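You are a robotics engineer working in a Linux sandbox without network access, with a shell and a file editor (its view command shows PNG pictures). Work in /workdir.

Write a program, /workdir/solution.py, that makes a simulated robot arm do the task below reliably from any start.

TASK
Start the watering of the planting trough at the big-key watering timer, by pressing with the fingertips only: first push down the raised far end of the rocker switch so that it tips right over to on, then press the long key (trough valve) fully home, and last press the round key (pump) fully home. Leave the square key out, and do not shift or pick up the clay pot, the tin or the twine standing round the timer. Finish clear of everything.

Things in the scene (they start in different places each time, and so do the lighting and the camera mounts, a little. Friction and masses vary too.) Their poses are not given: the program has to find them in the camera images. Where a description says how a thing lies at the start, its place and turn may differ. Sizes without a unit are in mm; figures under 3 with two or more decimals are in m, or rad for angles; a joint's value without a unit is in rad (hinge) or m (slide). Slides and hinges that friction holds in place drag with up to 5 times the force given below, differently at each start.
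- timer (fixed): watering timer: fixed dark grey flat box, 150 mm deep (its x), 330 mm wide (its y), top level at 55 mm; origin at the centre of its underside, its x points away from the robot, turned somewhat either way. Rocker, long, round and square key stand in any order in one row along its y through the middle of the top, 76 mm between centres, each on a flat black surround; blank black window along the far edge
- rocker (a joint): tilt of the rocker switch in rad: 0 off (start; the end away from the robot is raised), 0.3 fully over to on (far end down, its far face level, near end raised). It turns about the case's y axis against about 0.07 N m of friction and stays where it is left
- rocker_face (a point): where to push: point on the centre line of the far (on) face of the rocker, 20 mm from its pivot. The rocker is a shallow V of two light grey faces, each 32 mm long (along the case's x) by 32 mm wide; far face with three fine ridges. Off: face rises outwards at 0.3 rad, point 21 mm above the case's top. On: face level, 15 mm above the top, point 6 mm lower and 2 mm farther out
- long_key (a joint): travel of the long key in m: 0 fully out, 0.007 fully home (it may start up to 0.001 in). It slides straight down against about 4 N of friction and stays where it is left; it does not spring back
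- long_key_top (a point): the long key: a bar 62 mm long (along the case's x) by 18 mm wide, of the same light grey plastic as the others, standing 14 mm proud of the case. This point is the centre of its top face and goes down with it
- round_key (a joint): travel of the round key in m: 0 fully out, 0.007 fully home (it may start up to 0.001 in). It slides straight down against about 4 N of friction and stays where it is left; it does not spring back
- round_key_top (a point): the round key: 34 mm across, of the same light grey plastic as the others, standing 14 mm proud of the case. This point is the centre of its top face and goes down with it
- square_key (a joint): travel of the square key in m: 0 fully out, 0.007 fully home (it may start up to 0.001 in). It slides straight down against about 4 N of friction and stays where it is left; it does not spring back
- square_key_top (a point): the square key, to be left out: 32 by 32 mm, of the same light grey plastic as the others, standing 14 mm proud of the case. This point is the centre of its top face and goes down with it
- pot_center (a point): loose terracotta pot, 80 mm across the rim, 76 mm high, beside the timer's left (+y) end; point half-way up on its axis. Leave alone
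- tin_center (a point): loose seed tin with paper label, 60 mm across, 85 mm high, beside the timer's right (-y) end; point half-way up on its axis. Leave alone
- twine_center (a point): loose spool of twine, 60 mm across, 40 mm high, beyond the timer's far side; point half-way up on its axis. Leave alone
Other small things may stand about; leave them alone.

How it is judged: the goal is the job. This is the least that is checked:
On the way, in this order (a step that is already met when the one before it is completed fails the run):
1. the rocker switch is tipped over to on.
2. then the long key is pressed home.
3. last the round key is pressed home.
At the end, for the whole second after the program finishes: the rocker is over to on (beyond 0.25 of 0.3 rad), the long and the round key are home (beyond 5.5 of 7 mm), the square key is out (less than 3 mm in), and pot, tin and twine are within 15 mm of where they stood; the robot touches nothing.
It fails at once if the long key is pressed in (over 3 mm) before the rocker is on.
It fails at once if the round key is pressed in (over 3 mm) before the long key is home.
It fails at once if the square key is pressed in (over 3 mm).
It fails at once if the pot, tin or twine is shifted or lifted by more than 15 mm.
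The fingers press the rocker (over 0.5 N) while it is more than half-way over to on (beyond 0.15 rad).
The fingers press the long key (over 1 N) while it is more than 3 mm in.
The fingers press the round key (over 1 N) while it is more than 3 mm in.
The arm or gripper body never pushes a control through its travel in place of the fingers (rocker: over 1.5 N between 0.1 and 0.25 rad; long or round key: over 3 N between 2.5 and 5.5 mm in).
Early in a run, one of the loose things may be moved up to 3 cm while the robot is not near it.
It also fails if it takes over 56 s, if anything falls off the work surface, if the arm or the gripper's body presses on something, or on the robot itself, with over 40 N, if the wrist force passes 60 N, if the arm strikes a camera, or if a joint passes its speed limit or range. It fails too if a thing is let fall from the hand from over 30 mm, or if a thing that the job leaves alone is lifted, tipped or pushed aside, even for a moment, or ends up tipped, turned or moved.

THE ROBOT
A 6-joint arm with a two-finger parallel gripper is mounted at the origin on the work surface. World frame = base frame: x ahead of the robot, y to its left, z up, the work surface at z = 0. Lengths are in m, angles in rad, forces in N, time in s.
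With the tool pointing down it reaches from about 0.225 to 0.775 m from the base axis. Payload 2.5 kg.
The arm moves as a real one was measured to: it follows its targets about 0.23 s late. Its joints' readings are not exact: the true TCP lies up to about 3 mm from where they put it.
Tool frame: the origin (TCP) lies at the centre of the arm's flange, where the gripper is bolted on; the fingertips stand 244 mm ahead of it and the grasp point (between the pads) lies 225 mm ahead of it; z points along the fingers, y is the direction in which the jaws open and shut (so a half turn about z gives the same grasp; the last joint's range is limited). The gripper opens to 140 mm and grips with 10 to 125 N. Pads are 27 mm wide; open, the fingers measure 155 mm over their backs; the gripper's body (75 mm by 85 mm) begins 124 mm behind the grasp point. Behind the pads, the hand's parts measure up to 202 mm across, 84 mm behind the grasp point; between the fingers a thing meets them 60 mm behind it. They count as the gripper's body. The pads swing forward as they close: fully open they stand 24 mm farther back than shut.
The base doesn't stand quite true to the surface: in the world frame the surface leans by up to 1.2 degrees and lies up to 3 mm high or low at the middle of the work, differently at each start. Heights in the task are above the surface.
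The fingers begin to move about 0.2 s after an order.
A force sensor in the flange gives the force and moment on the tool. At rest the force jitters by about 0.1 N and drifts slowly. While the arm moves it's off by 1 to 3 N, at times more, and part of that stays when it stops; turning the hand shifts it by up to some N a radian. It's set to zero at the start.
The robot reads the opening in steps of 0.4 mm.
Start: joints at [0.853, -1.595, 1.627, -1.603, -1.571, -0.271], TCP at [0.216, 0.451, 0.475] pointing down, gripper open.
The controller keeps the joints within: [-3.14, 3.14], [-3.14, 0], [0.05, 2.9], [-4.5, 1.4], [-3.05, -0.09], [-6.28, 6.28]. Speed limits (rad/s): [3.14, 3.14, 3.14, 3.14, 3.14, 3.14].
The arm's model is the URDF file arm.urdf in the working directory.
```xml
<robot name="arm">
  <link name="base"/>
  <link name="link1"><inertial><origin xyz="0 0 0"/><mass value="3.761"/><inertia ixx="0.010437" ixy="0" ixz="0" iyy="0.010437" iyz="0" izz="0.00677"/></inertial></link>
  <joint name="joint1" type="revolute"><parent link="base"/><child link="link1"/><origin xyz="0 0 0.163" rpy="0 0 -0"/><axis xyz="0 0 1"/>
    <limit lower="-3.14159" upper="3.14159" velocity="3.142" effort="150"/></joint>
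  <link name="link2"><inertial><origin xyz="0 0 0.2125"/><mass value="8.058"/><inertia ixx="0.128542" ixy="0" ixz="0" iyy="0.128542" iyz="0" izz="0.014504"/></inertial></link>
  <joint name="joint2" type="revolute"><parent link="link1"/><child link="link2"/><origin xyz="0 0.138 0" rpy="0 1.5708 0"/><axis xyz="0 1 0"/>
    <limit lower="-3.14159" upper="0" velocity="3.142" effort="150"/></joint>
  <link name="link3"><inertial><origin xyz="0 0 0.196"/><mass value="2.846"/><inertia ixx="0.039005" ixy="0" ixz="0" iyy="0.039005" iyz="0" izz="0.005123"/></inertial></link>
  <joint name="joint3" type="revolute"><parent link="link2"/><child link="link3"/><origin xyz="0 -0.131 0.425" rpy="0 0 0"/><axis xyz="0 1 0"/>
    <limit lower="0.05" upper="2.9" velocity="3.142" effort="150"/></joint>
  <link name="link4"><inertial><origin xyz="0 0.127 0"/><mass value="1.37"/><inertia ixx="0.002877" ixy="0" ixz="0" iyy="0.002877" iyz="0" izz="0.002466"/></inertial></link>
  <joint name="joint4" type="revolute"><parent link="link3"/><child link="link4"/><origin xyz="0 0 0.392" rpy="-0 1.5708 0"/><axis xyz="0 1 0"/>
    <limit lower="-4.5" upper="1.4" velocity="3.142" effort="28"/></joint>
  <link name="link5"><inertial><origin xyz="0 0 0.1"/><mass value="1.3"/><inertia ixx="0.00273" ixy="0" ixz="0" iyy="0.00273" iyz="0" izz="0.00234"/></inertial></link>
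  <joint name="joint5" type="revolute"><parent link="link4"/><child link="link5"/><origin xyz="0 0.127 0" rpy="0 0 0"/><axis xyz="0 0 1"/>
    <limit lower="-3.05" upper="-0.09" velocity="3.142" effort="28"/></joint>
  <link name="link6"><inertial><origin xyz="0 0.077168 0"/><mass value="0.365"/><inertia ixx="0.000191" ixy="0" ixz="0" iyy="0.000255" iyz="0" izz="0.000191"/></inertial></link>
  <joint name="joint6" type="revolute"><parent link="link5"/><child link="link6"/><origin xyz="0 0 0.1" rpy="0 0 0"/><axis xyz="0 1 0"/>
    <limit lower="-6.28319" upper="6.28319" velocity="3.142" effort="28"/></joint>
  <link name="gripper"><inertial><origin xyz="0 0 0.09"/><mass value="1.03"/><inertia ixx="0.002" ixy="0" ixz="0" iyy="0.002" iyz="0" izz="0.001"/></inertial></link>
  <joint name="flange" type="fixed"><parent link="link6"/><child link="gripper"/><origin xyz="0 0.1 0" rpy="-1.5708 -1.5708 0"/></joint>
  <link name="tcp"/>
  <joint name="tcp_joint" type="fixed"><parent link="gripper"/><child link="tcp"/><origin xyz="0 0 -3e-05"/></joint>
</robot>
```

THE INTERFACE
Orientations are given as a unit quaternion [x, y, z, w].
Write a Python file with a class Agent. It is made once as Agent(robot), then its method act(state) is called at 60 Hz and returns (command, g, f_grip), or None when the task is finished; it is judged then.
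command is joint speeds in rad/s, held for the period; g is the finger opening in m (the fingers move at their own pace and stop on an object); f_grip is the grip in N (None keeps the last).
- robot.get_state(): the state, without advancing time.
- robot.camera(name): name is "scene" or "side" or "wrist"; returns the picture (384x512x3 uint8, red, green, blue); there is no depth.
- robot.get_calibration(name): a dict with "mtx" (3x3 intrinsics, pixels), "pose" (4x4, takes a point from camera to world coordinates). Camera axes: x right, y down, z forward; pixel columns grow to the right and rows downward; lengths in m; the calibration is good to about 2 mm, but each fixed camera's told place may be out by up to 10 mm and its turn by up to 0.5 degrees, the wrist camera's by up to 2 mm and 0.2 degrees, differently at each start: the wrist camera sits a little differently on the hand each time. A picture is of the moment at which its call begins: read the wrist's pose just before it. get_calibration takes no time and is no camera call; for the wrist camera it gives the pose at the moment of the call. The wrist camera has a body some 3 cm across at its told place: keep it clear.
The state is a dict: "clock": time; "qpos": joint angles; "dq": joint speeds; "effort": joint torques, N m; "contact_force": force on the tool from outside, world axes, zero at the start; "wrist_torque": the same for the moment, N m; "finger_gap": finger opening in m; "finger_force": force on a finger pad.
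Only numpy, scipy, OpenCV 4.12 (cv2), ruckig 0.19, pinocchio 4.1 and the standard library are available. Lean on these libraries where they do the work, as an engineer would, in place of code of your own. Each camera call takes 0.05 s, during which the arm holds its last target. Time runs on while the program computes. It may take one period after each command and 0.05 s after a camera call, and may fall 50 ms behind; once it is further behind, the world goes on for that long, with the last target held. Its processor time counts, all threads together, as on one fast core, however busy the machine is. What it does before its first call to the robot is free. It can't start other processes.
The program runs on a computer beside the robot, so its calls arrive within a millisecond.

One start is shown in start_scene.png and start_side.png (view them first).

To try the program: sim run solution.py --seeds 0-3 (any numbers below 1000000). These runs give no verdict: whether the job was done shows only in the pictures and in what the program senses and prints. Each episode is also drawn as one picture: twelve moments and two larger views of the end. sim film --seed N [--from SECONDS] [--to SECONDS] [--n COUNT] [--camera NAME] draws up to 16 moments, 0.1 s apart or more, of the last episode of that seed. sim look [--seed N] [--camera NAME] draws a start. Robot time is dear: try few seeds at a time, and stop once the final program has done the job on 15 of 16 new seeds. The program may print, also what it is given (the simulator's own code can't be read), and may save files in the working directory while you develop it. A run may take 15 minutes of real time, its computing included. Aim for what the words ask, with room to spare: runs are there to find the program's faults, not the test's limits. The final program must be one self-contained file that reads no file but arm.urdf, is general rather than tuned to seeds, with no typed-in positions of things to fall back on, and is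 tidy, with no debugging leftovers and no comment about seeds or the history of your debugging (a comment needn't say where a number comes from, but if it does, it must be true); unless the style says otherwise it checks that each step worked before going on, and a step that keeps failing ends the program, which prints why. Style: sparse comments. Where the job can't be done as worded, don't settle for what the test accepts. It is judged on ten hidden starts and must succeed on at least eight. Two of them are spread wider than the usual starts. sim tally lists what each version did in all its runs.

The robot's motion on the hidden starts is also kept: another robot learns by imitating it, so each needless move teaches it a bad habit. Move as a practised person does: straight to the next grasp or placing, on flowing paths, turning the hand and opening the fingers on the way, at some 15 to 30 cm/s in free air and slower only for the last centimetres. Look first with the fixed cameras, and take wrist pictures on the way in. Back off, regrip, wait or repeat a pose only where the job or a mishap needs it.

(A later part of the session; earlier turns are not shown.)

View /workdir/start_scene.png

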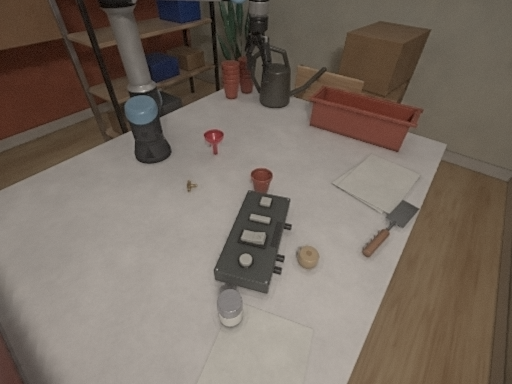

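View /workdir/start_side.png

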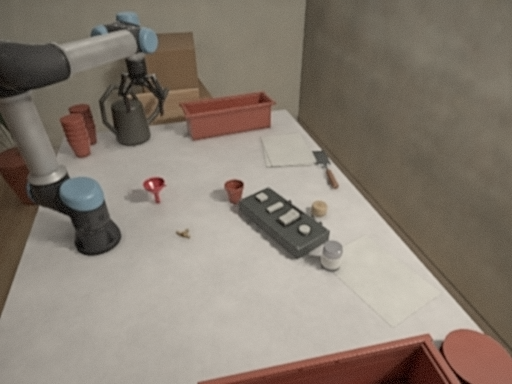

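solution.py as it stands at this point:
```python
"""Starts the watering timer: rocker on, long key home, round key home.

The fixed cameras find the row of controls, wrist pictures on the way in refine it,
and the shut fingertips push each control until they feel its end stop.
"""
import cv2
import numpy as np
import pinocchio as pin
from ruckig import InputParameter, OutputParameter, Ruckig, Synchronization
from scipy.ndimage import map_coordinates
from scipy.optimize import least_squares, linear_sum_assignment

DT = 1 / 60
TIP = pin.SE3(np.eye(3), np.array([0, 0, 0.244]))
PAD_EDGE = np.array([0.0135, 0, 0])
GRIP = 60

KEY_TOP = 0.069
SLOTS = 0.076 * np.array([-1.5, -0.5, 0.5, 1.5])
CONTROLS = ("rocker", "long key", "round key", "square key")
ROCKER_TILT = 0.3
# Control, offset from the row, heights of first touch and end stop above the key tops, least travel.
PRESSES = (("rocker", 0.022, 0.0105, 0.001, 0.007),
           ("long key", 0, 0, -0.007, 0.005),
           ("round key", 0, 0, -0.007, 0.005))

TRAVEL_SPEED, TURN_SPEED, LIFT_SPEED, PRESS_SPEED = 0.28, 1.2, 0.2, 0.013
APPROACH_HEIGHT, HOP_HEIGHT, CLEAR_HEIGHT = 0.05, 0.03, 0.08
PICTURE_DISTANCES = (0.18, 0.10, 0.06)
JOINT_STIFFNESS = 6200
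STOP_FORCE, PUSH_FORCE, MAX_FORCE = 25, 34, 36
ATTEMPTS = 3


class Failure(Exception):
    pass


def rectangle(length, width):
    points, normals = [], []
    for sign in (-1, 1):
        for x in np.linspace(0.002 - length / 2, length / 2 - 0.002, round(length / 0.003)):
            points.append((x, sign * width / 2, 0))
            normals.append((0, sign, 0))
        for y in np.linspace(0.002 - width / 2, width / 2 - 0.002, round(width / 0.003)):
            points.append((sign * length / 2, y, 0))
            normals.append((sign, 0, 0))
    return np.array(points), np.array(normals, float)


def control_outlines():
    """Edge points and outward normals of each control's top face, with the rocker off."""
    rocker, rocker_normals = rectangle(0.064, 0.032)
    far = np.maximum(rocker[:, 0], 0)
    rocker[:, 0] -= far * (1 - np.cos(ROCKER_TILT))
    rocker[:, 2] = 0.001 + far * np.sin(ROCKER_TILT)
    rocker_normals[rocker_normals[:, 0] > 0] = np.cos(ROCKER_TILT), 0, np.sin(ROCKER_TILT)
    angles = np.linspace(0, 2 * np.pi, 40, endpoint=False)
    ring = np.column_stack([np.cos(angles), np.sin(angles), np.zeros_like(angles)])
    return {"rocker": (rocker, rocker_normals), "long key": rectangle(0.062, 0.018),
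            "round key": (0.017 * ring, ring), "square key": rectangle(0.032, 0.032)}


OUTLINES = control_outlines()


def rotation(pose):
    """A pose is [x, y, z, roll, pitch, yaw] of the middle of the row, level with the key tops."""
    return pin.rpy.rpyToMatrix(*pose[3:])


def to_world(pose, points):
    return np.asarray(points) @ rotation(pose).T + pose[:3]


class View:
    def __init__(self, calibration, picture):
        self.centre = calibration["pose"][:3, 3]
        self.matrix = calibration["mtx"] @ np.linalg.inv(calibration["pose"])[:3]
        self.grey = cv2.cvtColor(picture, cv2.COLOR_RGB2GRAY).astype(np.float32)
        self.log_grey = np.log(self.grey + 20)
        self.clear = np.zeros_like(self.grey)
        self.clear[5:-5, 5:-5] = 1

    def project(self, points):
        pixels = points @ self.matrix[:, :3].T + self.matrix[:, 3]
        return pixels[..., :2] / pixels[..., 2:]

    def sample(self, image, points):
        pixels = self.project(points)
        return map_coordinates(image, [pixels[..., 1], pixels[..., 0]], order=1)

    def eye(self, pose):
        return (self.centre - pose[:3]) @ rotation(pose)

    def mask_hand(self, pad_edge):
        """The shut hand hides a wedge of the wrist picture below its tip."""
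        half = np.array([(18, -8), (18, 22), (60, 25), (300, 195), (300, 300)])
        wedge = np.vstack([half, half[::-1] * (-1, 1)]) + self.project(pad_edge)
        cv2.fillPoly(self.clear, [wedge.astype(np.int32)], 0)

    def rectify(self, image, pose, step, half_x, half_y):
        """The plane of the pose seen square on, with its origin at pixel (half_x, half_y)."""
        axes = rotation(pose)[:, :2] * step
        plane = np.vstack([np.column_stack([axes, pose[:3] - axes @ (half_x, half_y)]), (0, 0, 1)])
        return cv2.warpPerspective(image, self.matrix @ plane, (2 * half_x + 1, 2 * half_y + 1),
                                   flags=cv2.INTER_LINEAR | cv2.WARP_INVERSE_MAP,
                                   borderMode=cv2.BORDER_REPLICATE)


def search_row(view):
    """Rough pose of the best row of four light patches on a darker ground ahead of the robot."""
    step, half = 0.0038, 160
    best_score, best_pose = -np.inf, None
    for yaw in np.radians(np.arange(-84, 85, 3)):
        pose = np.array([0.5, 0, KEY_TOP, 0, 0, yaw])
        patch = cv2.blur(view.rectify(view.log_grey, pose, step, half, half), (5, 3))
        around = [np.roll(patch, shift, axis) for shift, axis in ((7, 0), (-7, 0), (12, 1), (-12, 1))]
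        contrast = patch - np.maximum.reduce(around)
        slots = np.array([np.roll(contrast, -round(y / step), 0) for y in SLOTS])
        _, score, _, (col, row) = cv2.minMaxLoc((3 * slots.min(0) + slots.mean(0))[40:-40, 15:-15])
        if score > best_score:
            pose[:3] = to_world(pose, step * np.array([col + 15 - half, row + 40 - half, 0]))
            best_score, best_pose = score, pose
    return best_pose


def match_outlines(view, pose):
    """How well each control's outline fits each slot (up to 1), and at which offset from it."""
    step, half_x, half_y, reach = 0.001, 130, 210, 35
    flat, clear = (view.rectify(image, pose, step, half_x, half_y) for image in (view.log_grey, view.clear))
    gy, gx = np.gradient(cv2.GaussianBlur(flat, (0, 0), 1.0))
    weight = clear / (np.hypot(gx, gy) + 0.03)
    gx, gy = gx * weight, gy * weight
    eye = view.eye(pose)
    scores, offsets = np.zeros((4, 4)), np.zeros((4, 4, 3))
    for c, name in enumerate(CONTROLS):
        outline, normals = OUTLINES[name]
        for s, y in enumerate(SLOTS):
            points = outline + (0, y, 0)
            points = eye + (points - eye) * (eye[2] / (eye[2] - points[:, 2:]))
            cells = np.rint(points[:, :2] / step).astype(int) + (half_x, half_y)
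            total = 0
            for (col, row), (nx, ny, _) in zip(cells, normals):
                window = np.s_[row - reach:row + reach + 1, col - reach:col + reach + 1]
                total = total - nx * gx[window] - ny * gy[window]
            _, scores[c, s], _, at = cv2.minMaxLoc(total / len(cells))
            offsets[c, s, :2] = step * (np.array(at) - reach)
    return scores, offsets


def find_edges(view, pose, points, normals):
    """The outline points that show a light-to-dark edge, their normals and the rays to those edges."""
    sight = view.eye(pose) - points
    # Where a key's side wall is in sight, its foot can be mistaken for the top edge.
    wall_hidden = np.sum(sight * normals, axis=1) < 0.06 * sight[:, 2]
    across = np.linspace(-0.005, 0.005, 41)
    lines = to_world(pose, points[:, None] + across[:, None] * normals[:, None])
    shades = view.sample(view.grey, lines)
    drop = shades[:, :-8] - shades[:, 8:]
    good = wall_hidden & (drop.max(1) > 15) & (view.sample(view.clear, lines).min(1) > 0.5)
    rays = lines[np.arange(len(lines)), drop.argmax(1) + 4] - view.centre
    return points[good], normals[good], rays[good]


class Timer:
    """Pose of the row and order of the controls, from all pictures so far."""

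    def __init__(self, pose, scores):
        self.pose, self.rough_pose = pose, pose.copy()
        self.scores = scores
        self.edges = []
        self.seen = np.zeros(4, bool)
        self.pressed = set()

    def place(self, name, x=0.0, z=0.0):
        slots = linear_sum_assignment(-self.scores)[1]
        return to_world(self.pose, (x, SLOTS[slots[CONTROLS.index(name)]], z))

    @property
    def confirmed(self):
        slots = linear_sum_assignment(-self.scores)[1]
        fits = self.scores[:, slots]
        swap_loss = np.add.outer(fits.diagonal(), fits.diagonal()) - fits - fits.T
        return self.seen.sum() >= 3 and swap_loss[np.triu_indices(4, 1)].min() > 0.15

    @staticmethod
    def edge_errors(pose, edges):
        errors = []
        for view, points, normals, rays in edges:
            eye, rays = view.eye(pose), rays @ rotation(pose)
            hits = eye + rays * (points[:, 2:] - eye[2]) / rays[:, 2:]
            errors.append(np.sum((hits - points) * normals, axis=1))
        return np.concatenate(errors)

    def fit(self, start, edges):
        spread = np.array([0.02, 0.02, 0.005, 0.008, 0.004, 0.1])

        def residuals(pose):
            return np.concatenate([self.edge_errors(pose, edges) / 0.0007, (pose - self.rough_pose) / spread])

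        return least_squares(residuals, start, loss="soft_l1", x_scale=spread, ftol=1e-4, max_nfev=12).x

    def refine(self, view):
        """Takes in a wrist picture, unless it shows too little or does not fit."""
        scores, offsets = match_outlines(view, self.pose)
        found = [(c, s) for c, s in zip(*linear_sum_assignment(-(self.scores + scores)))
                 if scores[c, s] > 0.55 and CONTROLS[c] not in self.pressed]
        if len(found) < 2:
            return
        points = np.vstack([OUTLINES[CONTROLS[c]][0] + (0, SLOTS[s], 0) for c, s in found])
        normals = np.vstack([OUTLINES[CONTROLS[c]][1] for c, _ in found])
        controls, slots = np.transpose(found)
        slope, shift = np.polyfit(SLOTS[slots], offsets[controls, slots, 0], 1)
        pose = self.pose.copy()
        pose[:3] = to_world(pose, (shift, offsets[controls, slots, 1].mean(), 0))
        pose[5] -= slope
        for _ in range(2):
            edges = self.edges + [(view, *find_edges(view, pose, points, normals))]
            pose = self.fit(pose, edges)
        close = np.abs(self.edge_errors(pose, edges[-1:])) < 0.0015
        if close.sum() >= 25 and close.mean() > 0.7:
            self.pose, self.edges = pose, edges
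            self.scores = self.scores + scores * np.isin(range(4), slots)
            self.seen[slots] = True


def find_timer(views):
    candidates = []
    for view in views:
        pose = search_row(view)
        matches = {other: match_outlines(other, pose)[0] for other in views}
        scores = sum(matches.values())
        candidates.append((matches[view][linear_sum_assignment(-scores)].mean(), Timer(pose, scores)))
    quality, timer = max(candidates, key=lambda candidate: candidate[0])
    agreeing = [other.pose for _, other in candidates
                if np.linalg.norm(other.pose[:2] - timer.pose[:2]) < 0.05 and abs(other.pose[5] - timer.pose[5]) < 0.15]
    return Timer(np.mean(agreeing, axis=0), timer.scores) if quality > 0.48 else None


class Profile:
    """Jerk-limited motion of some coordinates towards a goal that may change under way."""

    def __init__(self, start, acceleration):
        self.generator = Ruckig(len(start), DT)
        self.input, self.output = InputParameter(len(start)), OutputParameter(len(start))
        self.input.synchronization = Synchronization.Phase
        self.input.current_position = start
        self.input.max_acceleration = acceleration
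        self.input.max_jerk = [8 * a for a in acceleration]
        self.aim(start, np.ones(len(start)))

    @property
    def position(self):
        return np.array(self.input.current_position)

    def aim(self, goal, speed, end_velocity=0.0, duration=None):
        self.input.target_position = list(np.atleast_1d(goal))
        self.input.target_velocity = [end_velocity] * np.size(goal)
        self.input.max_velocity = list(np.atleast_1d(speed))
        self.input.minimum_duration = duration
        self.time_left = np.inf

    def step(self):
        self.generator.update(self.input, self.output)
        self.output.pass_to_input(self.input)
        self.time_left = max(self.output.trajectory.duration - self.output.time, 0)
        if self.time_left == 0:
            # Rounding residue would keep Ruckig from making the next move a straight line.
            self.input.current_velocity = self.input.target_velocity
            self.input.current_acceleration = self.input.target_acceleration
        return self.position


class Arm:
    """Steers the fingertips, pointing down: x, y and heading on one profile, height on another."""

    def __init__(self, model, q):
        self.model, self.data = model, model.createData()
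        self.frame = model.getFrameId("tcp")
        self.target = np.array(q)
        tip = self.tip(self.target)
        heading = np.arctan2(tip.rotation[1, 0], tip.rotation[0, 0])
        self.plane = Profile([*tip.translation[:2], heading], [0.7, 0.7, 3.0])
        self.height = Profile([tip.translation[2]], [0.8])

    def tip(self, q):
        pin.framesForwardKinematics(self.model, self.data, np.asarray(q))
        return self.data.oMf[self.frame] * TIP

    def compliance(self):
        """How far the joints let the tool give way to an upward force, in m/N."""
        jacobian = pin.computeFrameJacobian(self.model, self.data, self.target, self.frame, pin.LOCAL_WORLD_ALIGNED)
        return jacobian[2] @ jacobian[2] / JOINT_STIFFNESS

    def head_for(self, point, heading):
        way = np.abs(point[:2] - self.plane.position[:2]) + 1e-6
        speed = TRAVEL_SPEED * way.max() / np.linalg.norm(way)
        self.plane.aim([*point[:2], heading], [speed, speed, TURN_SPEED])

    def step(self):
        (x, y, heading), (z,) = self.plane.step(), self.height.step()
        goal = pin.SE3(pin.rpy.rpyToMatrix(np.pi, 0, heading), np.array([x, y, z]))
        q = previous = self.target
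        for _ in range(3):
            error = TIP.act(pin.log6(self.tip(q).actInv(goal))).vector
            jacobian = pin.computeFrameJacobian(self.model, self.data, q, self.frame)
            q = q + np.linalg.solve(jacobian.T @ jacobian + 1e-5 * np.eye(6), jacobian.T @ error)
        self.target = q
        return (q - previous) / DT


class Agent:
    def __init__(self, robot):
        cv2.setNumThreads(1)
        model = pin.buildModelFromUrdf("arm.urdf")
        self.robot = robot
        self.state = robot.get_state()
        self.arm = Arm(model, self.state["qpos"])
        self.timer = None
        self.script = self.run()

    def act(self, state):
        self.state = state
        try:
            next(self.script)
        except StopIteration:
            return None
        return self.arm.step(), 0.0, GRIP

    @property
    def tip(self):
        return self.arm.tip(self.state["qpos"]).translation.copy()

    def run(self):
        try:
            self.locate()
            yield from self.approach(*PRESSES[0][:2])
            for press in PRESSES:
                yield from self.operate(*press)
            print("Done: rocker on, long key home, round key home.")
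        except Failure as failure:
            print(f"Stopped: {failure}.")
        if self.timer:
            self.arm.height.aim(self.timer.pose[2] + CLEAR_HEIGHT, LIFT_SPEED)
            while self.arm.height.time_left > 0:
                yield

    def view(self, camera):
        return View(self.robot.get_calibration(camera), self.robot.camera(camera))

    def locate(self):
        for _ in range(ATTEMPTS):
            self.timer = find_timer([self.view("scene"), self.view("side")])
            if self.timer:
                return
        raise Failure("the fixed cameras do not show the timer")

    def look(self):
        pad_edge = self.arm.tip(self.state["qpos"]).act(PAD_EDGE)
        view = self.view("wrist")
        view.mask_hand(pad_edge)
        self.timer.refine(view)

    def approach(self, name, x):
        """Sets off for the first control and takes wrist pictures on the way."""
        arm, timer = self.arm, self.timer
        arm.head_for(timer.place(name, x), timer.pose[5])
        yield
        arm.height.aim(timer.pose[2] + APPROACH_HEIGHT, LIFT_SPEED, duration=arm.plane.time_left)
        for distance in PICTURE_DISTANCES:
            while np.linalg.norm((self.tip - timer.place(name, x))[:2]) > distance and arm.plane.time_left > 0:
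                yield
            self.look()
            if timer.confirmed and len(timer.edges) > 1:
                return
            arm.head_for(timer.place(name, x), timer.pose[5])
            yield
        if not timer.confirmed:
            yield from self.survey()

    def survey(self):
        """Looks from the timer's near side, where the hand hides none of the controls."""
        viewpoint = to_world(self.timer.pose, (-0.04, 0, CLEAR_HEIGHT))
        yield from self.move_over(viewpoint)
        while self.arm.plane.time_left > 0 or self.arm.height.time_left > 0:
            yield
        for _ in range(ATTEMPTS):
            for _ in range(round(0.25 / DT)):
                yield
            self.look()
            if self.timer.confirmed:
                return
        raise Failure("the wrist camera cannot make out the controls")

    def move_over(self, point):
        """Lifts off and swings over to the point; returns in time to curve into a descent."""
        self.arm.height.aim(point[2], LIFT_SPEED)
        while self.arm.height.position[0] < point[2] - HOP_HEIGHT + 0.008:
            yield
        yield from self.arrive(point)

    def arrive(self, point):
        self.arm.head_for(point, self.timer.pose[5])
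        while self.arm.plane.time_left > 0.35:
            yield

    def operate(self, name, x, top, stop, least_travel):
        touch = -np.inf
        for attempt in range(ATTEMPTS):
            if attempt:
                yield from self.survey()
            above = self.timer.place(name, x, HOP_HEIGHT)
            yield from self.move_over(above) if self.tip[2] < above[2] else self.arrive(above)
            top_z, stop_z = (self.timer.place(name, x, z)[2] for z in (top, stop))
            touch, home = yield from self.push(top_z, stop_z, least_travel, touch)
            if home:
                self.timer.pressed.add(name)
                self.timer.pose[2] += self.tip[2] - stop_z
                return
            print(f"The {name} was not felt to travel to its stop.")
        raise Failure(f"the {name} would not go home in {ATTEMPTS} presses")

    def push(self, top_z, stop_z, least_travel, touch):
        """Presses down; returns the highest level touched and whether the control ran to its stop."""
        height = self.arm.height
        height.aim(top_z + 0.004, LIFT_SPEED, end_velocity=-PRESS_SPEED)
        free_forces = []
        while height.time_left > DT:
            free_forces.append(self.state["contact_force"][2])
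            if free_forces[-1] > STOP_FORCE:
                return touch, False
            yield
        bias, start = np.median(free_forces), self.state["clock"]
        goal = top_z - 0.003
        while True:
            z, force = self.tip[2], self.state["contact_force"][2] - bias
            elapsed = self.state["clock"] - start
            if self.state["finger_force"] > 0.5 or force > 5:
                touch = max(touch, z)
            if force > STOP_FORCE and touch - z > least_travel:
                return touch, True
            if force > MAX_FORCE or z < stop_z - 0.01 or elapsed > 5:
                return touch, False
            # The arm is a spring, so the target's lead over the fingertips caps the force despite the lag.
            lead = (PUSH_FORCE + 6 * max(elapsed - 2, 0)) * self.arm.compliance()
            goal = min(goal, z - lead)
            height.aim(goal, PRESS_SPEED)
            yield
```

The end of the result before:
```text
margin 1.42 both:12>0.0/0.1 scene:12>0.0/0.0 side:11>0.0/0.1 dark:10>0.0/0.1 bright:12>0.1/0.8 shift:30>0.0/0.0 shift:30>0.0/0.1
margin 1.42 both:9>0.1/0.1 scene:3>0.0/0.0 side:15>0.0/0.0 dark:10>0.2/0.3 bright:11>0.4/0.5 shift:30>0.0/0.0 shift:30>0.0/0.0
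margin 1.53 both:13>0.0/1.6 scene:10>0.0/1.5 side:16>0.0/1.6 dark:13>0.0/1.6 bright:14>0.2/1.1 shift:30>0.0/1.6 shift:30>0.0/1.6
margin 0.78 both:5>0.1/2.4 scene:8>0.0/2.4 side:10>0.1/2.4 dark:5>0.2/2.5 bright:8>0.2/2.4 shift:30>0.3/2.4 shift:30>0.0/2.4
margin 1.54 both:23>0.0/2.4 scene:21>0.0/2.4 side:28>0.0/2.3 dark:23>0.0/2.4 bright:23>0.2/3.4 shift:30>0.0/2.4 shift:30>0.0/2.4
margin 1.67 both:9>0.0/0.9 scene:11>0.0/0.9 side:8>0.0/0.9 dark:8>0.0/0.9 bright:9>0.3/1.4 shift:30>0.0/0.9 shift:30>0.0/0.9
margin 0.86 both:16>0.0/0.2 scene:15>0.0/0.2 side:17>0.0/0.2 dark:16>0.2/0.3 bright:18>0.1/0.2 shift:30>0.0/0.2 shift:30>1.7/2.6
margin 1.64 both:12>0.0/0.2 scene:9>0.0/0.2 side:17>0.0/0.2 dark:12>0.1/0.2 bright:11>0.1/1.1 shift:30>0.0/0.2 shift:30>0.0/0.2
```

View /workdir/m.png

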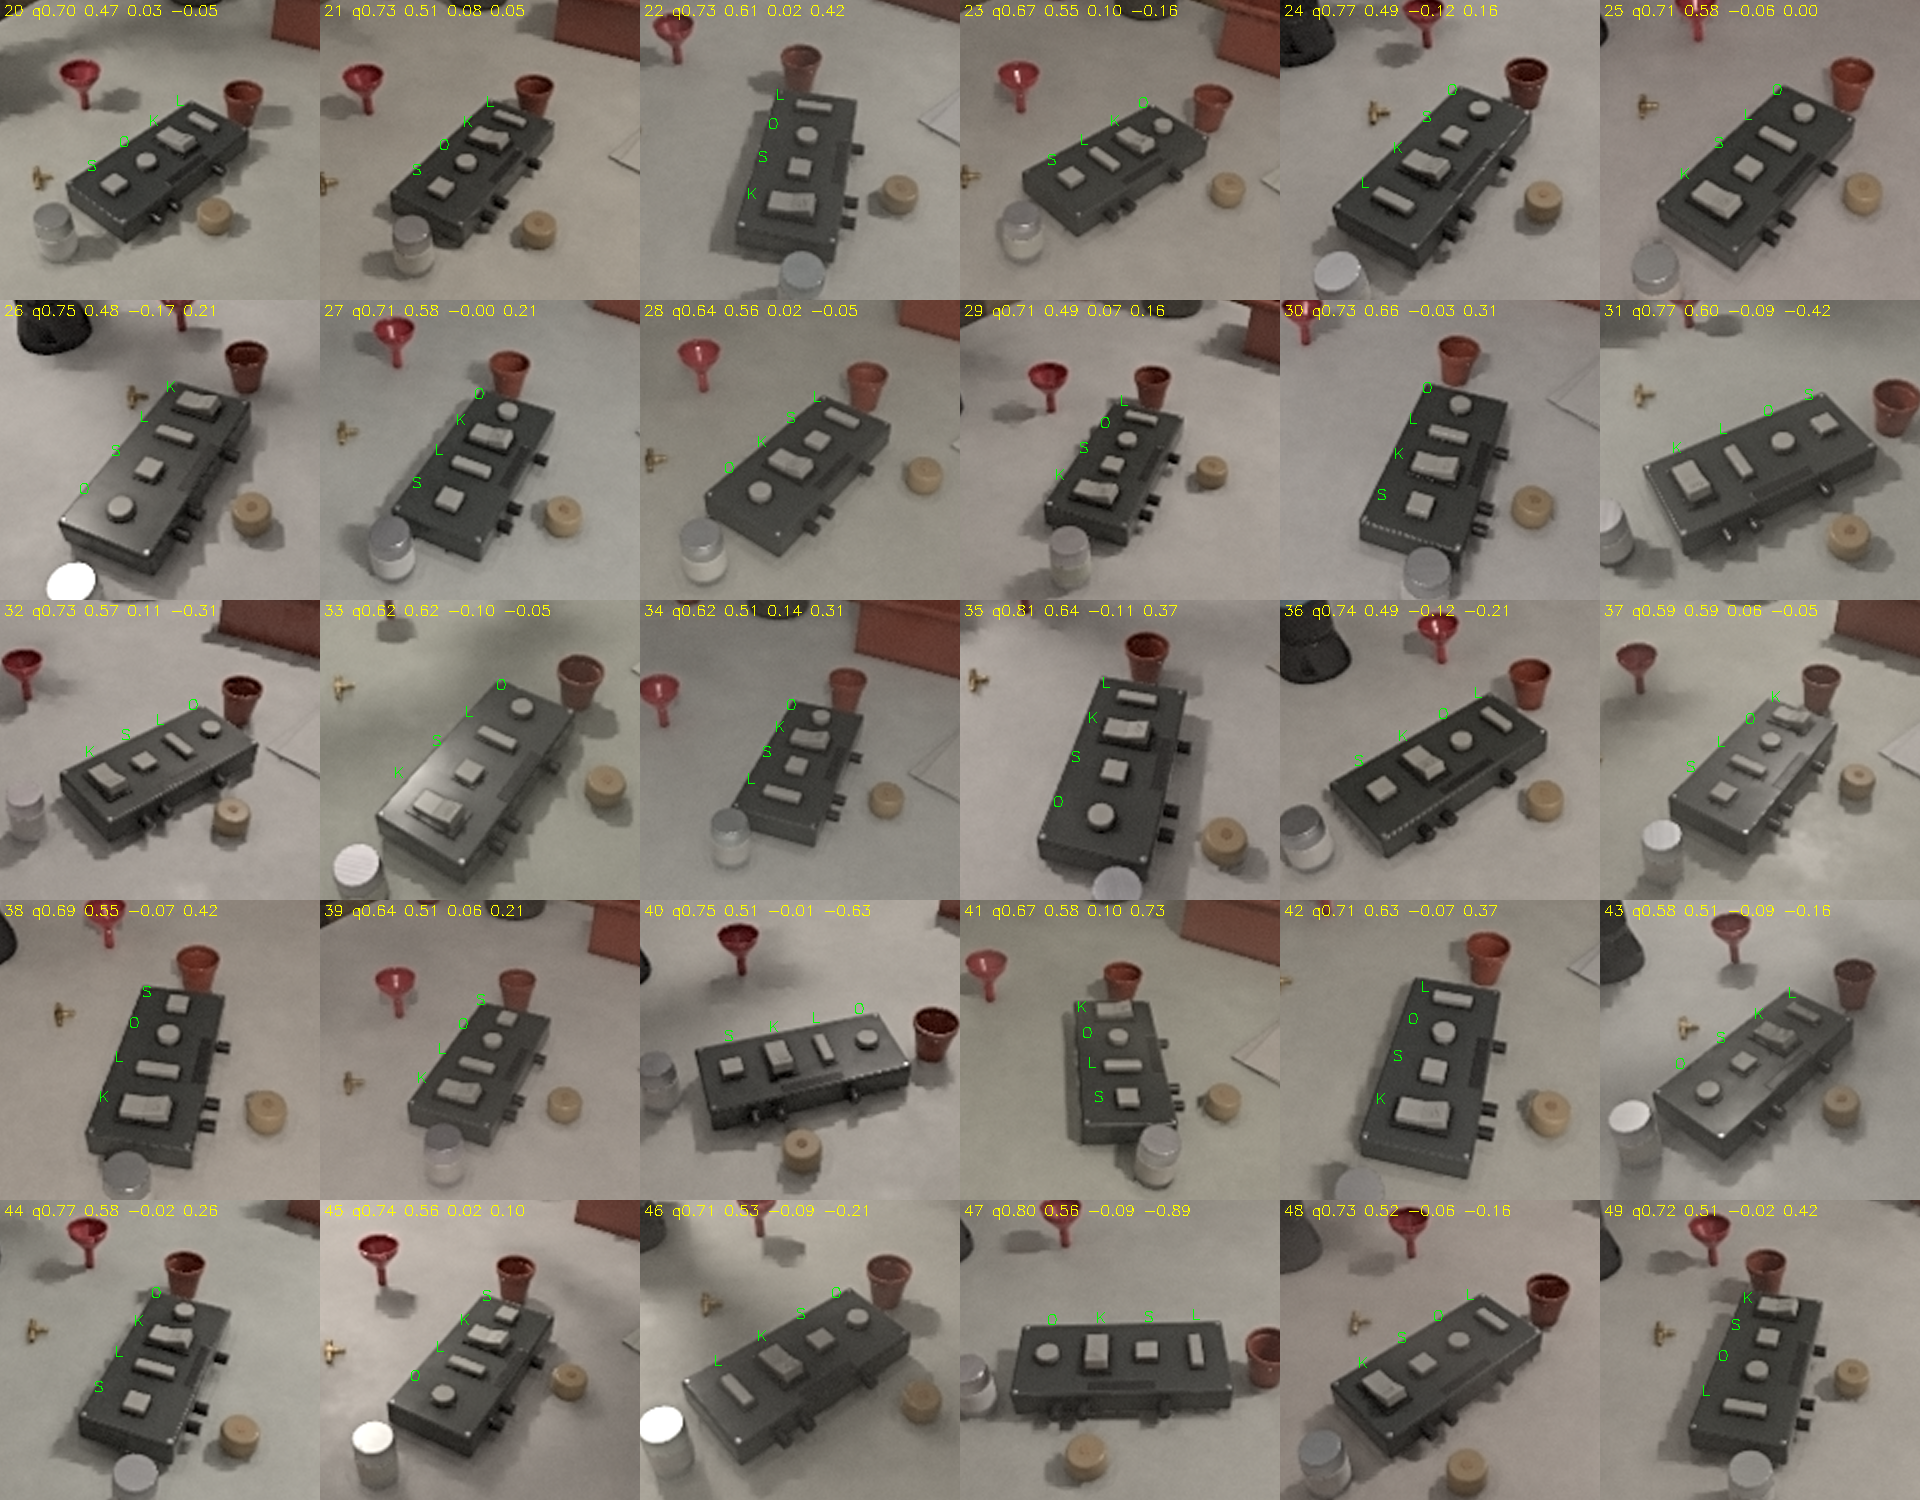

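```bash
cd /workdir; cat solution.py wrap.txt > dbg.py; for s in 41 47 26 49; do sim run dbg.py --seeds $s-$s; done
cp dbg.py fault.py; cat >> fault.py <<'E'
_B=Agent
class Agent(_B):
    n=0
    def arrive(s,p):
        s.n+=1
        if s.n==2: p=p+rotation(s.timer.pose)@[0,.024,0]
        yield from super().arrive(p)
E
sim run fault.py --seeds 7-7
```

```text
seed 41: ran (12.45 s, 0.13 s of it while the program computed)
  peaks (forces smoothed over 0.04 s; joint_speed as a share of its limit): {'wrist_N': 39.34, 'joint_speed': 0.18}
  printed:
    rough [0.551 0.117 0.069 0.    0.    0.628] [3 1 2 0]
    look 1.35 [ 0.56   0.123  0.068 -0.003  0.001  0.669] [0 0 1 1] False 1 [3 1 2 0]
    look 1.68 [ 0.559  0.123  0.069 -0.006  0.004  0.666] [0 1 1 1] True 2 [3 1 2 0]
    push t=4.97 touch-top -2.3 travel 9.6 end-stop -2.4 drag 9.9 [ 1.938  6.279 26.181] True
    push t=7.60 touch-top 2.1 travel 7.4 end-stop 1.7 drag 7.7 [-11.796  -0.739  27.04 ] True
    push t=10.32 touch-top -0.8 travel 6.8 end-stop -0.6 drag 11.4 [-10.184  -2.625  25.379] True
    Done: rocker on, long key home, round key home.
    /workdir/data/r_1799188737309547408.pkl
seed 41 drawn, picture: /workdir/pics/film_14_41.png
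1 run
seed 47: ran (13.62 s, 0.16 s of it while the program computed)
  peaks (forces smoothed over 0.04 s; joint_speed as a share of its limit): {'wrist_N': 39.03, 'joint_speed': 0.23}
  printed:
    rough [ 0.525 -0.055  0.069  0.     0.    -0.916] [1 3 0 2]
    look 2.31 [ 0.53  -0.057  0.071  0.03  -0.001 -0.914] [1 1 1 0] True 1 [1 3 0 2]
    look 2.64 [ 0.531 -0.057  0.067 -0.003 -0.002 -0.92 ] [1 1 1 1] True 2 [1 3 0 2]
    push t=5.62 touch-top 0.2 travel 9.6 end-stop 0.2 drag 7.5 [-2.807 -1.308 25.432] True
    push t=8.38 touch-top -1.3 travel 6.5 end-stop -0.8 drag 7.0 [-13.123   4.982  26.535] True
    push t=11.51 touch-top 0.9 travel 6.5 end-stop 1.4 drag 11.7 [-10.224   9.479  26.232] True
    Done: rocker on, long key home, round key home.
    /workdir/data/r_1799188751030865045.pkl
seed 47 drawn, picture: /workdir/pics/film_15_47.png
1 run
seed 26: ran (13.37 s, 0.17 s of it while the program computed)
  peaks (forces smoothed over 0.04 s; joint_speed as a share of its limit): {'wrist_N': 40.76, 'joint_speed': 0.23}
  printed:
    rough [ 0.464 -0.159  0.069  0.     0.     0.209] [3 2 0 1]
    look 2.07 [ 0.468 -0.17   0.061  0.012 -0.001  0.228] [0 0 1 1] False 1 [3 2 0 1]
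    look 2.43 [ 0.467 -0.166  0.066  0.008  0.001  0.218] [0 1 1 1] True 2 [3 2 0 1]
    push t=5.97 touch-top 0.2 travel 9.5 end-stop 0.3 drag 10.5 [ 5.575  7.01  25.141] True
    push t=8.53 touch-top 0.8 travel 6.6 end-stop 1.2 drag 11.6 [-10.221   5.139  26.851] True
    push t=11.23 touch-top 1.3 travel 6.6 end-stop 1.7 drag 9.1 [-8.741  7.107 25.612] True
    Done: rocker on, long key home, round key home.
    /workdir/data/r_1799188765624767541.pkl
seed 26 drawn, picture: /workdir/pics/film_16_26.png
1 run
seed 49: ran (12.47 s, 0.19 s of it while the program computed)
  peaks (forces smoothed over 0.04 s; joint_speed as a share of its limit): {'wrist_N': 39.28, 'joint_speed': 0.21}
  printed:
    rough [ 0.498 -0.018  0.069  0.     0.     0.471] [3 0 1 2]
    look 1.66 [ 0.506 -0.029  0.065  0.016 -0.001  0.473] [0 0 1 1] False 1 [3 0 1 2]
    look 2.04 [ 0.505 -0.027  0.068  0.021  0.002  0.462] [0 1 1 1] True 2 [3 0 1 2]
    push t=4.79 touch-top 1.3 travel 9.5 end-stop 1.3 drag 6.8 [-2.068  5.333 25.944] True
    push t=7.67 touch-top 0.8 travel 6.7 end-stop 1.1 drag 4.9 [-10.723   5.501  26.409] True
    push t=10.34 touch-top -0.6 travel 6.8 end-stop -0.4 drag 4.3 [-10.151   4.243  25.23 ] True
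    Done: rocker on, long key home, round key home.
    /workdir/data/r_1799188779241229341.pkl
seed 49 drawn, picture: /workdir/pics/film_17_49.png
1 run
seed 7: ran (17.25 s, 0.15 s of it while the program computed)
  peaks (forces smoothed over 0.04 s; joint_speed as a share of its limit): {'wrist_N': 46.99, 'joint_speed': 0.2}
  printed:
    rough [0.581 0.083 0.069 0.    0.    0.079] [0 2 3 1]
    look 2.28 [ 0.586  0.071  0.071 -0.001 -0.001  0.059] [1 1 1 1] True 1 [0 2 3 1]
    look 2.65 [0.586 0.07  0.071 0.001 0.001 0.06 ] [1 1 1 1] True 2 [0 2 3 1]
    push t=5.20 touch-top -1.4 travel 9.7 end-stop -1.5 drag 5.6 [-4.647 -0.054 26.58 ] True
    push t=8.55 touch-top -11.1 travel 0.5 end-stop -4.6 drag 0.0 [-18.201  -4.566  37.818] False
    The long key was not felt to travel to its stop.
    look 10.1 [0.586 0.07  0.071 0.002 0.001 0.061] [1 1 1 1] True 3 [0 2 3 1]
    push t=12.60 touch-top 0.1 travel 6.7 end-stop 0.4 drag 11.8 [-12.101  -2.327  26.704] True
    push t=15.12 touch-top 1.3 travel 7.4 end-stop 0.9 drag 6.0 [-11.692  -4.659  26.68 ] True
    Done: rocker on, long key home, round key home.
    /workdir/data/r_1799188796578501986.pkl
seed 7 drawn, picture: /workdir/pics/film_18_7.png
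1 run
```

```bash
cd /workdir; python3 - <<'E'
s=open('solution.py').read()
s=s.replace("""            yield from self.move_over(above) if self.tip[2] < above[2] else self.arrive(above)
""","""            if self.tip[2] < above[2]:
                yield from self.move_over(above)
            else:
                yield from self.arrive(above)
""")
s=s.replace("""                self.timer.pressed.add(name)
""","""                print(f"The {name} reached its stop after {1000 * (touch - self.tip[2]):.1f} mm.")
                self.timer.pressed.add(name)
""")
s=s.replace("""            print("Done: rocker on, long key home, round key home.")
""","")
open('solution.py','w').write(s)
E
sed -n '/^class Agent/,$p' solution.py; sim run solution.py --seeds 100-107
```

```text
class Agent:
    def __init__(self, robot):
        cv2.setNumThreads(1)
        model = pin.buildModelFromUrdf("arm.urdf")
        self.robot = robot
        self.state = robot.get_state()
        self.arm = Arm(model, self.state["qpos"])
        self.timer = None
        self.script = self.run()

    def act(self, state):
        self.state = state
        try:
            next(self.script)
        except StopIteration:
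            return None
        return self.arm.step(), 0.0, GRIP

    @property
    def tip(self):
        return self.arm.tip(self.state["qpos"]).translation.copy()

    def run(self):
        try:
            self.locate()
            yield from self.approach(*PRESSES[0][:2])
            for press in PRESSES:
                yield from self.operate(*press)
        except Failure as failure:
            print(f"Stopped: {failure}.")
        if self.timer:
            self.arm.height.aim(self.timer.pose[2] + CLEAR_HEIGHT, LIFT_SPEED)
            while self.arm.height.time_left > 0:
                yield

    def view(self, camera):
        return View(self.robot.get_calibration(camera), self.robot.camera(camera))

    def locate(self):
        for _ in range(ATTEMPTS):
            self.timer = find_timer([self.view("scene"), self.view("side")])
            if self.timer:
                return
        raise Failure("the fixed cameras do not show the timer")

    def look(self):
        pad_edge = self.arm.tip(self.state["qpos"]).act(PAD_EDGE)
        view = self.view("wrist")
        view.mask_hand(pad_edge)
        self.timer.refine(view)

    def approach(self, name, x):
        """Sets off for the first control and takes wrist pictures on the way."""
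        arm, timer = self.arm, self.timer
        arm.head_for(timer.place(name, x), timer.pose[5])
        yield
        arm.height.aim(timer.pose[2] + APPROACH_HEIGHT, LIFT_SPEED, duration=arm.plane.time_left)
        for distance in PICTURE_DISTANCES:
            while np.linalg.norm((self.tip - timer.place(name, x))[:2]) > distance and arm.plane.time_left > 0:
                yield
            self.look()
            if timer.confirmed and len(timer.edges) > 1:
                return
            arm.head_for(timer.place(name, x), timer.pose[5])
            yield
        if not timer.confirmed:
            yield from self.survey()

    def survey(self):
        """Looks from the timer's near side, where the hand hides none of the controls."""
        viewpoint = to_world(self.timer.pose, (-0.04, 0, CLEAR_HEIGHT))
        yield from self.move_over(viewpoint)
        while self.arm.plane.time_left > 0 or self.arm.height.time_left > 0:
            yield
        for _ in range(ATTEMPTS):
            for _ in range(round(0.25 / DT)):
                yield
            self.look()
            if self.timer.confirmed:
                return
        raise Failure("the wrist camera cannot make out the controls")

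    def move_over(self, point):
        """Lifts off and swings over to the point; returns in time to curve into a descent."""
        self.arm.height.aim(point[2], LIFT_SPEED)
        while self.arm.height.position[0] < point[2] - HOP_HEIGHT + 0.008:
            yield
        yield from self.arrive(point)

    def arrive(self, point):
        self.arm.head_for(point, self.timer.pose[5])
        while self.arm.plane.time_left > 0.35:
            yield

    def operate(self, name, x, top, stop, least_travel):
        touch = -np.inf
        for attempt in range(ATTEMPTS):
            if attempt:
                yield from self.survey()
            above = self.timer.place(name, x, HOP_HEIGHT)
            if self.tip[2] < above[2]:
                yield from self.move_over(above)
            else:
                yield from self.arrive(above)
            top_z, stop_z = (self.timer.place(name, x, z)[2] for z in (top, stop))
            touch, home = yield from self.push(top_z, stop_z, least_travel, touch)
            if home:
                print(f"The {name} reached its stop after {1000 * (touch - self.tip[2]):.1f} mm.")
                self.timer.pressed.add(name)
                self.timer.pose[2] += self.tip[2] - stop_z
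                return
            print(f"The {name} was not felt to travel to its stop.")
        raise Failure(f"the {name} would not go home in {ATTEMPTS} presses")

    def push(self, top_z, stop_z, least_travel, touch):
        """Presses down; returns the highest level touched and whether the control ran to its stop."""
        height = self.arm.height
        height.aim(top_z + 0.004, LIFT_SPEED, end_velocity=-PRESS_SPEED)
        free_forces = []
        while height.time_left > DT:
            free_forces.append(self.state["contact_force"][2])
            if free_forces[-1] > STOP_FORCE:
                return touch, False
            yield
        bias, start = np.median(free_forces), self.state["clock"]
        goal = top_z - 0.003
        while True:
            z, force = self.tip[2], self.state["contact_force"][2] - bias
            elapsed = self.state["clock"] - start
            if self.state["finger_force"] > 0.5 or force > 5:
                touch = max(touch, z)
            if force > STOP_FORCE and touch - z > least_travel:
                return touch, True
            if force > MAX_FORCE or z < stop_z - 0.01 or elapsed > 5:
                return touch, False
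            # The arm is a spring, so the target's lead over the fingertips caps the force despite the lag.
            lead = (PUSH_FORCE + 6 * max(elapsed - 2, 0)) * self.arm.compliance()
            goal = min(goal, z - lead)
            height.aim(goal, PRESS_SPEED)
            yield
seed 100: ran (12.98 s, 0.18 s of it while the program computed)
  peaks (forces smoothed over 0.04 s; joint_speed as a share of its limit): {'wrist_N': 40.04, 'joint_speed': 0.19}
  printed:
    The rocker reached its stop after 9.6 mm.
    The long key reached its stop after 7.5 mm.
    The round key reached its stop after 6.3 mm.
seed 101: ran (13.17 s, 0.23 s of it while the program computed)
  peaks (forces smoothed over 0.04 s; joint_speed as a share of its limit): {'wrist_N': 38.46, 'joint_speed': 0.21}
  printed:
    The rocker reached its stop after 9.7 mm.
    The long key reached its stop after 7.1 mm.
    The round key reached its stop after 7.1 mm.
seed 102: ran (13.08 s, 0.17 s of it while the program computed)
  peaks (forces smoothed over 0.04 s; joint_speed as a share of its limit): {'wrist_N': 40.06, 'joint_speed': 0.2}
  printed:
    The rocker reached its stop after 9.5 mm.
    The long key reached its stop after 7.2 mm.
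    The round key reached its stop after 7.1 mm.
seed 103: ran (12.66 s, 0.16 s of it while the program computed)
  peaks (forces smoothed over 0.04 s; joint_speed as a share of its limit): {'wrist_N': 37.67, 'joint_speed': 0.19}
  printed:
    The rocker reached its stop after 9.7 mm.
    The long key reached its stop after 6.8 mm.
    The round key reached its stop after 7.2 mm.
seed 104: ran (13.59 s, 0.16 s of it while the program computed)
  peaks (forces smoothed over 0.04 s; joint_speed as a share of its limit): {'wrist_N': 39.75, 'joint_speed': 0.22}
  printed:
    The rocker reached its stop after 9.4 mm.
    The long key reached its stop after 6.6 mm.
    The round key reached its stop after 7.0 mm.
seed 105: ran (13.14 s, 0.16 s of it while the program computed)
  peaks (forces smoothed over 0.04 s; joint_speed as a share of its limit): {'wrist_N': 40.16, 'joint_speed': 0.2}
  printed:
    The rocker reached its stop after 9.5 mm.
    The long key reached its stop after 6.7 mm.
    The round key reached its stop after 6.7 mm.
seed 106: ran (12.12 s, 0.15 s of it while the program computed)
  peaks (forces smoothed over 0.04 s; joint_speed as a share of its limit): {'wrist_N': 36.91, 'joint_speed': 0.18}
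  printed:
    The rocker reached its stop after 9.7 mm.
    The long key reached its stop after 6.5 mm.
    The round key reached its stop after 6.6 mm.
seed 107: ran (13.57 s, 0.16 s of it while the program computed)
  peaks (forces smoothed over 0.04 s; joint_speed as a share of its limit): {'wrist_N': 39.0, 'joint_speed': 0.21}
  printed:
    The rocker reached its stop after 9.5 mm.
    The long key reached its stop after 7.0 mm.
    The round key reached its stop after 6.7 mm.
seed 100 drawn, picture: /workdir/pics/film_26_100.png
seed 101 drawn, picture: /workdir/pics/film_26_101.png
seed 102 drawn, picture: /workdir/pics/film_26_102.png
seed 103 drawn, picture: /workdir/pics/film_26_103.png
seed 104 drawn, picture: /workdir/pics/film_26_104.png
seed 105 drawn, picture: /workdir/pics/film_26_105.png
seed 106 drawn, picture: /workdir/pics/film_26_106.png
seed 107 drawn, picture: /workdir/pics/film_26_107.png
8 run
```

```bash
cd /workdir; sim run solution.py --seeds 108-115 | grep -v drawn; sim tally; python3 -c "
import cv2,glob,numpy as np
I=[cv2.imread(glob.glob(f'pics/film_*_{s}.png')[0])[725:1035,:600] for s in range(100,116)]
cv2.imwrite('m.png',np.vstack([np.hstack(I[k:k+2]) for k in range(0,8,2)]))
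cv2.imwrite('m2.png',np.vstack([np.hstack(I[k:k+2]) for k in range(8,16,2)]))"
```

View /workdir/m.png

View /workdir/m2.png

```text
seed 108: ran (13.22 s, 0.21 s of it while the program computed)
  peaks (forces smoothed over 0.04 s; joint_speed as a share of its limit): {'wrist_N': 37.87, 'joint_speed': 0.2}
  printed:
    The rocker reached its stop after 9.7 mm.
    The long key reached its stop after 7.3 mm.
    The round key reached its stop after 7.2 mm.
seed 109: ran (13.08 s, 0.15 s of it while the program computed)
  peaks (forces smoothed over 0.04 s; joint_speed as a share of its limit): {'wrist_N': 39.13, 'joint_speed': 0.19}
  printed:
    The rocker reached its stop after 9.6 mm.
    The long key reached its stop after 7.0 mm.
    The round key reached its stop after 7.3 mm.
seed 110: ran (12.76 s, 0.16 s of it while the program computed)
  peaks (forces smoothed over 0.04 s; joint_speed as a share of its limit): {'wrist_N': 38.64, 'joint_speed': 0.18}
  printed:
    The rocker reached its stop after 9.6 mm.
    The long key reached its stop after 7.1 mm.
    The round key reached its stop after 7.1 mm.
seed 111: ran (13.39 s, 0.16 s of it while the program computed)
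  peaks (forces smoothed over 0.04 s; joint_speed as a share of its limit): {'wrist_N': 38.26, 'joint_speed': 0.21}
  printed:
    The rocker reached its stop after 9.5 mm.
    The long key reached its stop after 7.3 mm.
    The round key reached its stop after 7.1 mm.
seed 112: ran (13.68 s, 0.15 s of it while the program computed)
  peaks (forces smoothed over 0.04 s; joint_speed as a share of its limit): {'wrist_N': 37.25, 'joint_speed': 0.2}
  printed:
    The rocker reached its stop after 9.8 mm.
    The long key reached its stop after 6.8 mm.
    The round key reached its stop after 7.2 mm.
seed 113: ran (12.74 s, 0.17 s of it while the program computed)
  peaks (forces smoothed over 0.04 s; joint_speed as a share of its limit): {'wrist_N': 40.33, 'joint_speed': 0.22}
  printed:
    The rocker reached its stop after 9.3 mm.
    The long key reached its stop after 7.0 mm.
    The round key reached its stop after 6.3 mm.
seed 114: ran (13.12 s, 0.16 s of it while the program computed)
  peaks (forces smoothed over 0.04 s; joint_speed as a share of its limit): {'wrist_N': 38.01, 'joint_speed': 0.2}
  printed:
    The rocker reached its stop after 9.5 mm.
    The long key reached its stop after 7.4 mm.
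    The round key reached its stop after 7.1 mm.
seed 115: ran (13.02 s, 0.17 s of it while the program computed)
  peaks (forces smoothed over 0.04 s; joint_speed as a share of its limit): {'wrist_N': 38.51, 'joint_speed': 0.21}
  printed:
    The rocker reached its stop after 9.4 mm.
    The long key reached its stop after 7.1 mm.
    The round key reached its stop after 7.4 mm.
8 run
version 1, probe.py: 4 runs, on seeds 1-4; peak wrist force 0 N, highest fall 0 mm, largest shift of a thing to be left alone 0 mm
version 2, probe.py: 1 runs, on seeds 2; peak wrist force 32 N, highest fall 0 mm, largest shift of a thing to be left alone 0 mm
version 3, dbg.py: 2 runs, on seeds 3-4; peak wrist force 38 N, highest fall 0 mm, largest shift of a thing to be left alone 0 mm
version 4, dbg.py: 6 runs, on seeds 5-10; peak wrist force 39 N, highest fall 0 mm, largest shift of a thing to be left alone 0 mm
version 5, dbg.py: 4 runs, on seeds 26,41,47,49; peak wrist force 41 N, highest fall 0 mm, largest shift of a thing to be left alone 0 mm
version 6, fault.py: 1 runs, on seeds 7; peak wrist force 47 N, highest fall 0 mm, largest shift of a thing to be left alone 0 mm
version 7, solution.py as it stands: 16 runs, on seeds 100-115; peak wrist force 40 N, highest fall 0 mm, largest shift of a thing to be left alone 0 mm
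```

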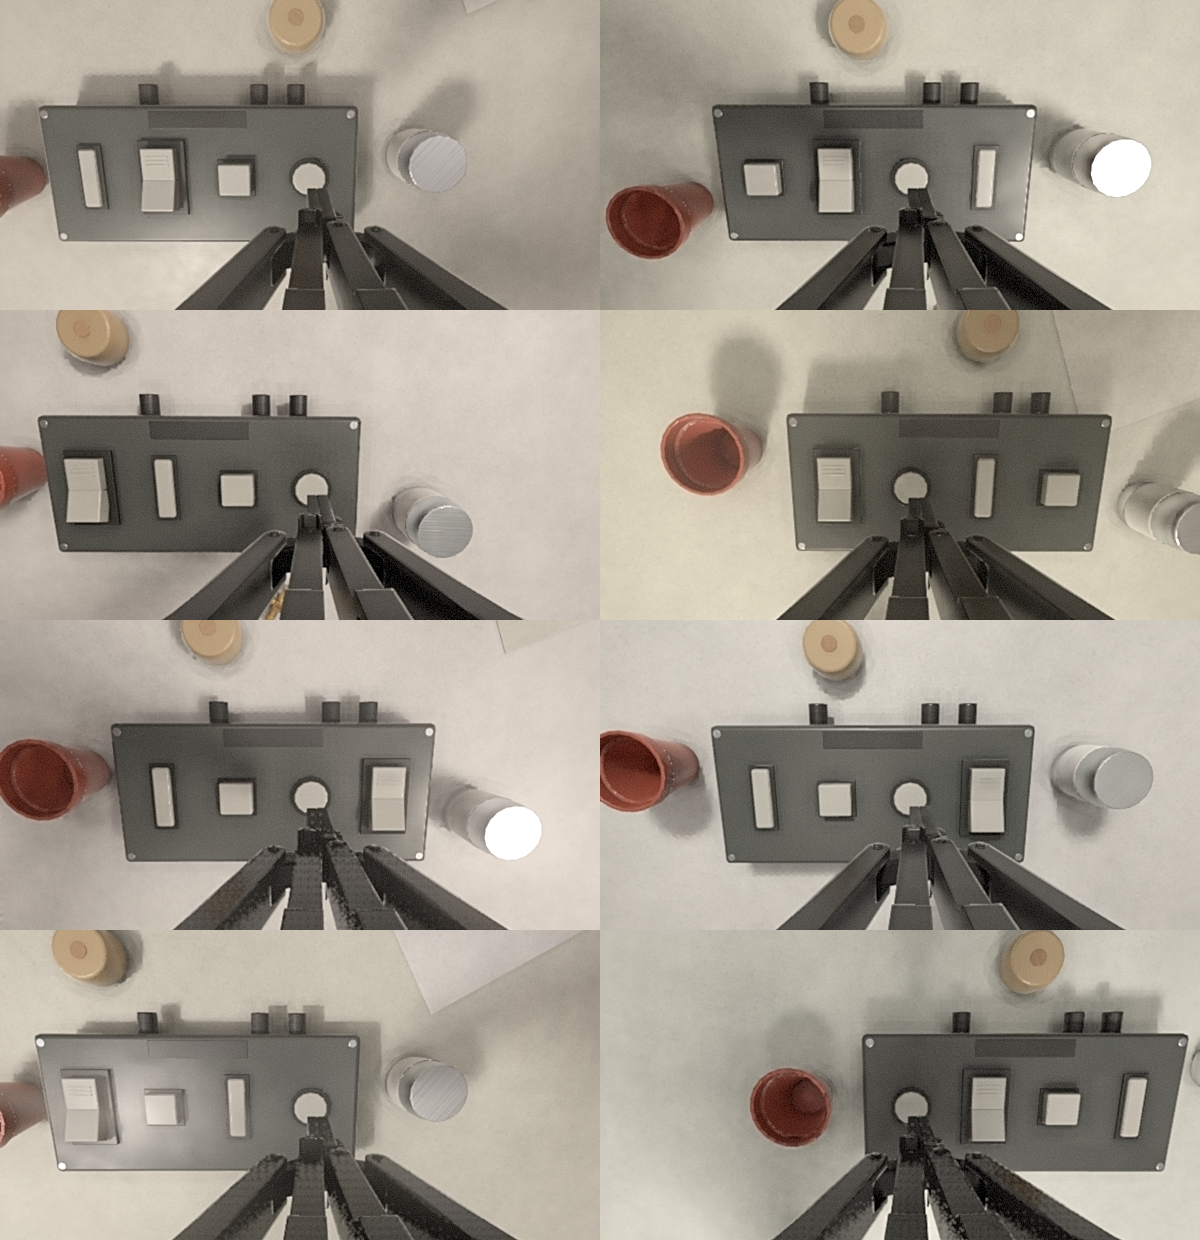

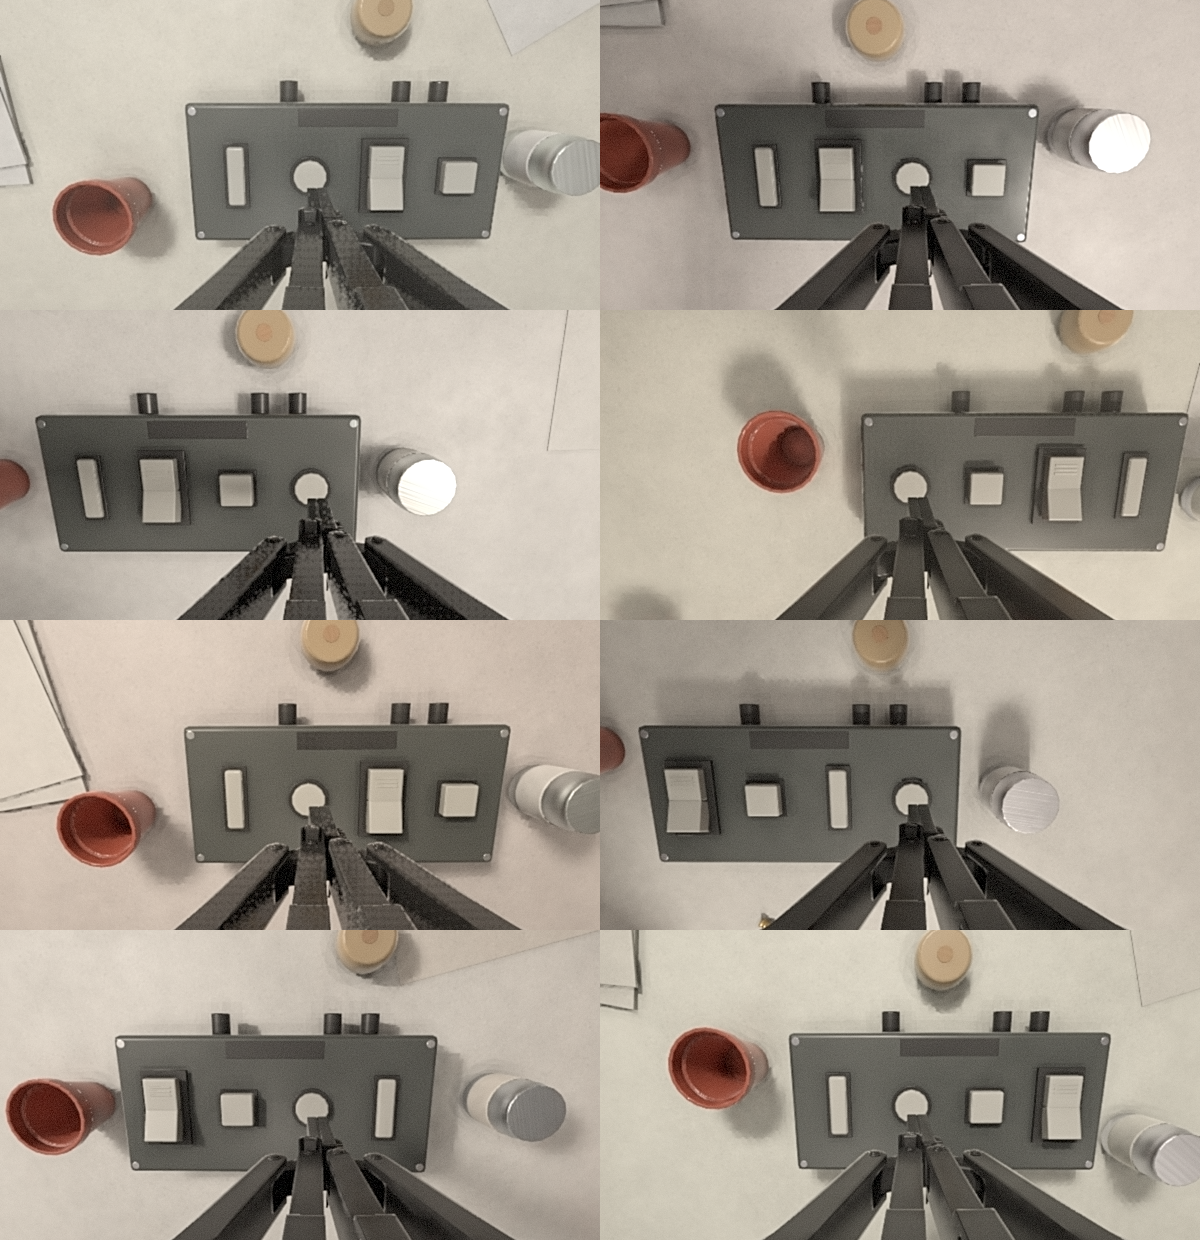

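```bash
cd /workdir; rm -rf t[1-8].py vis.py mot.py probe.py dbg.py fault.py wrap.txt looks.txt m.png m2.png data __pycache__; ls
```

```text
arm.urdf
pics
solution.py
start_scene.png
start_side.png
```

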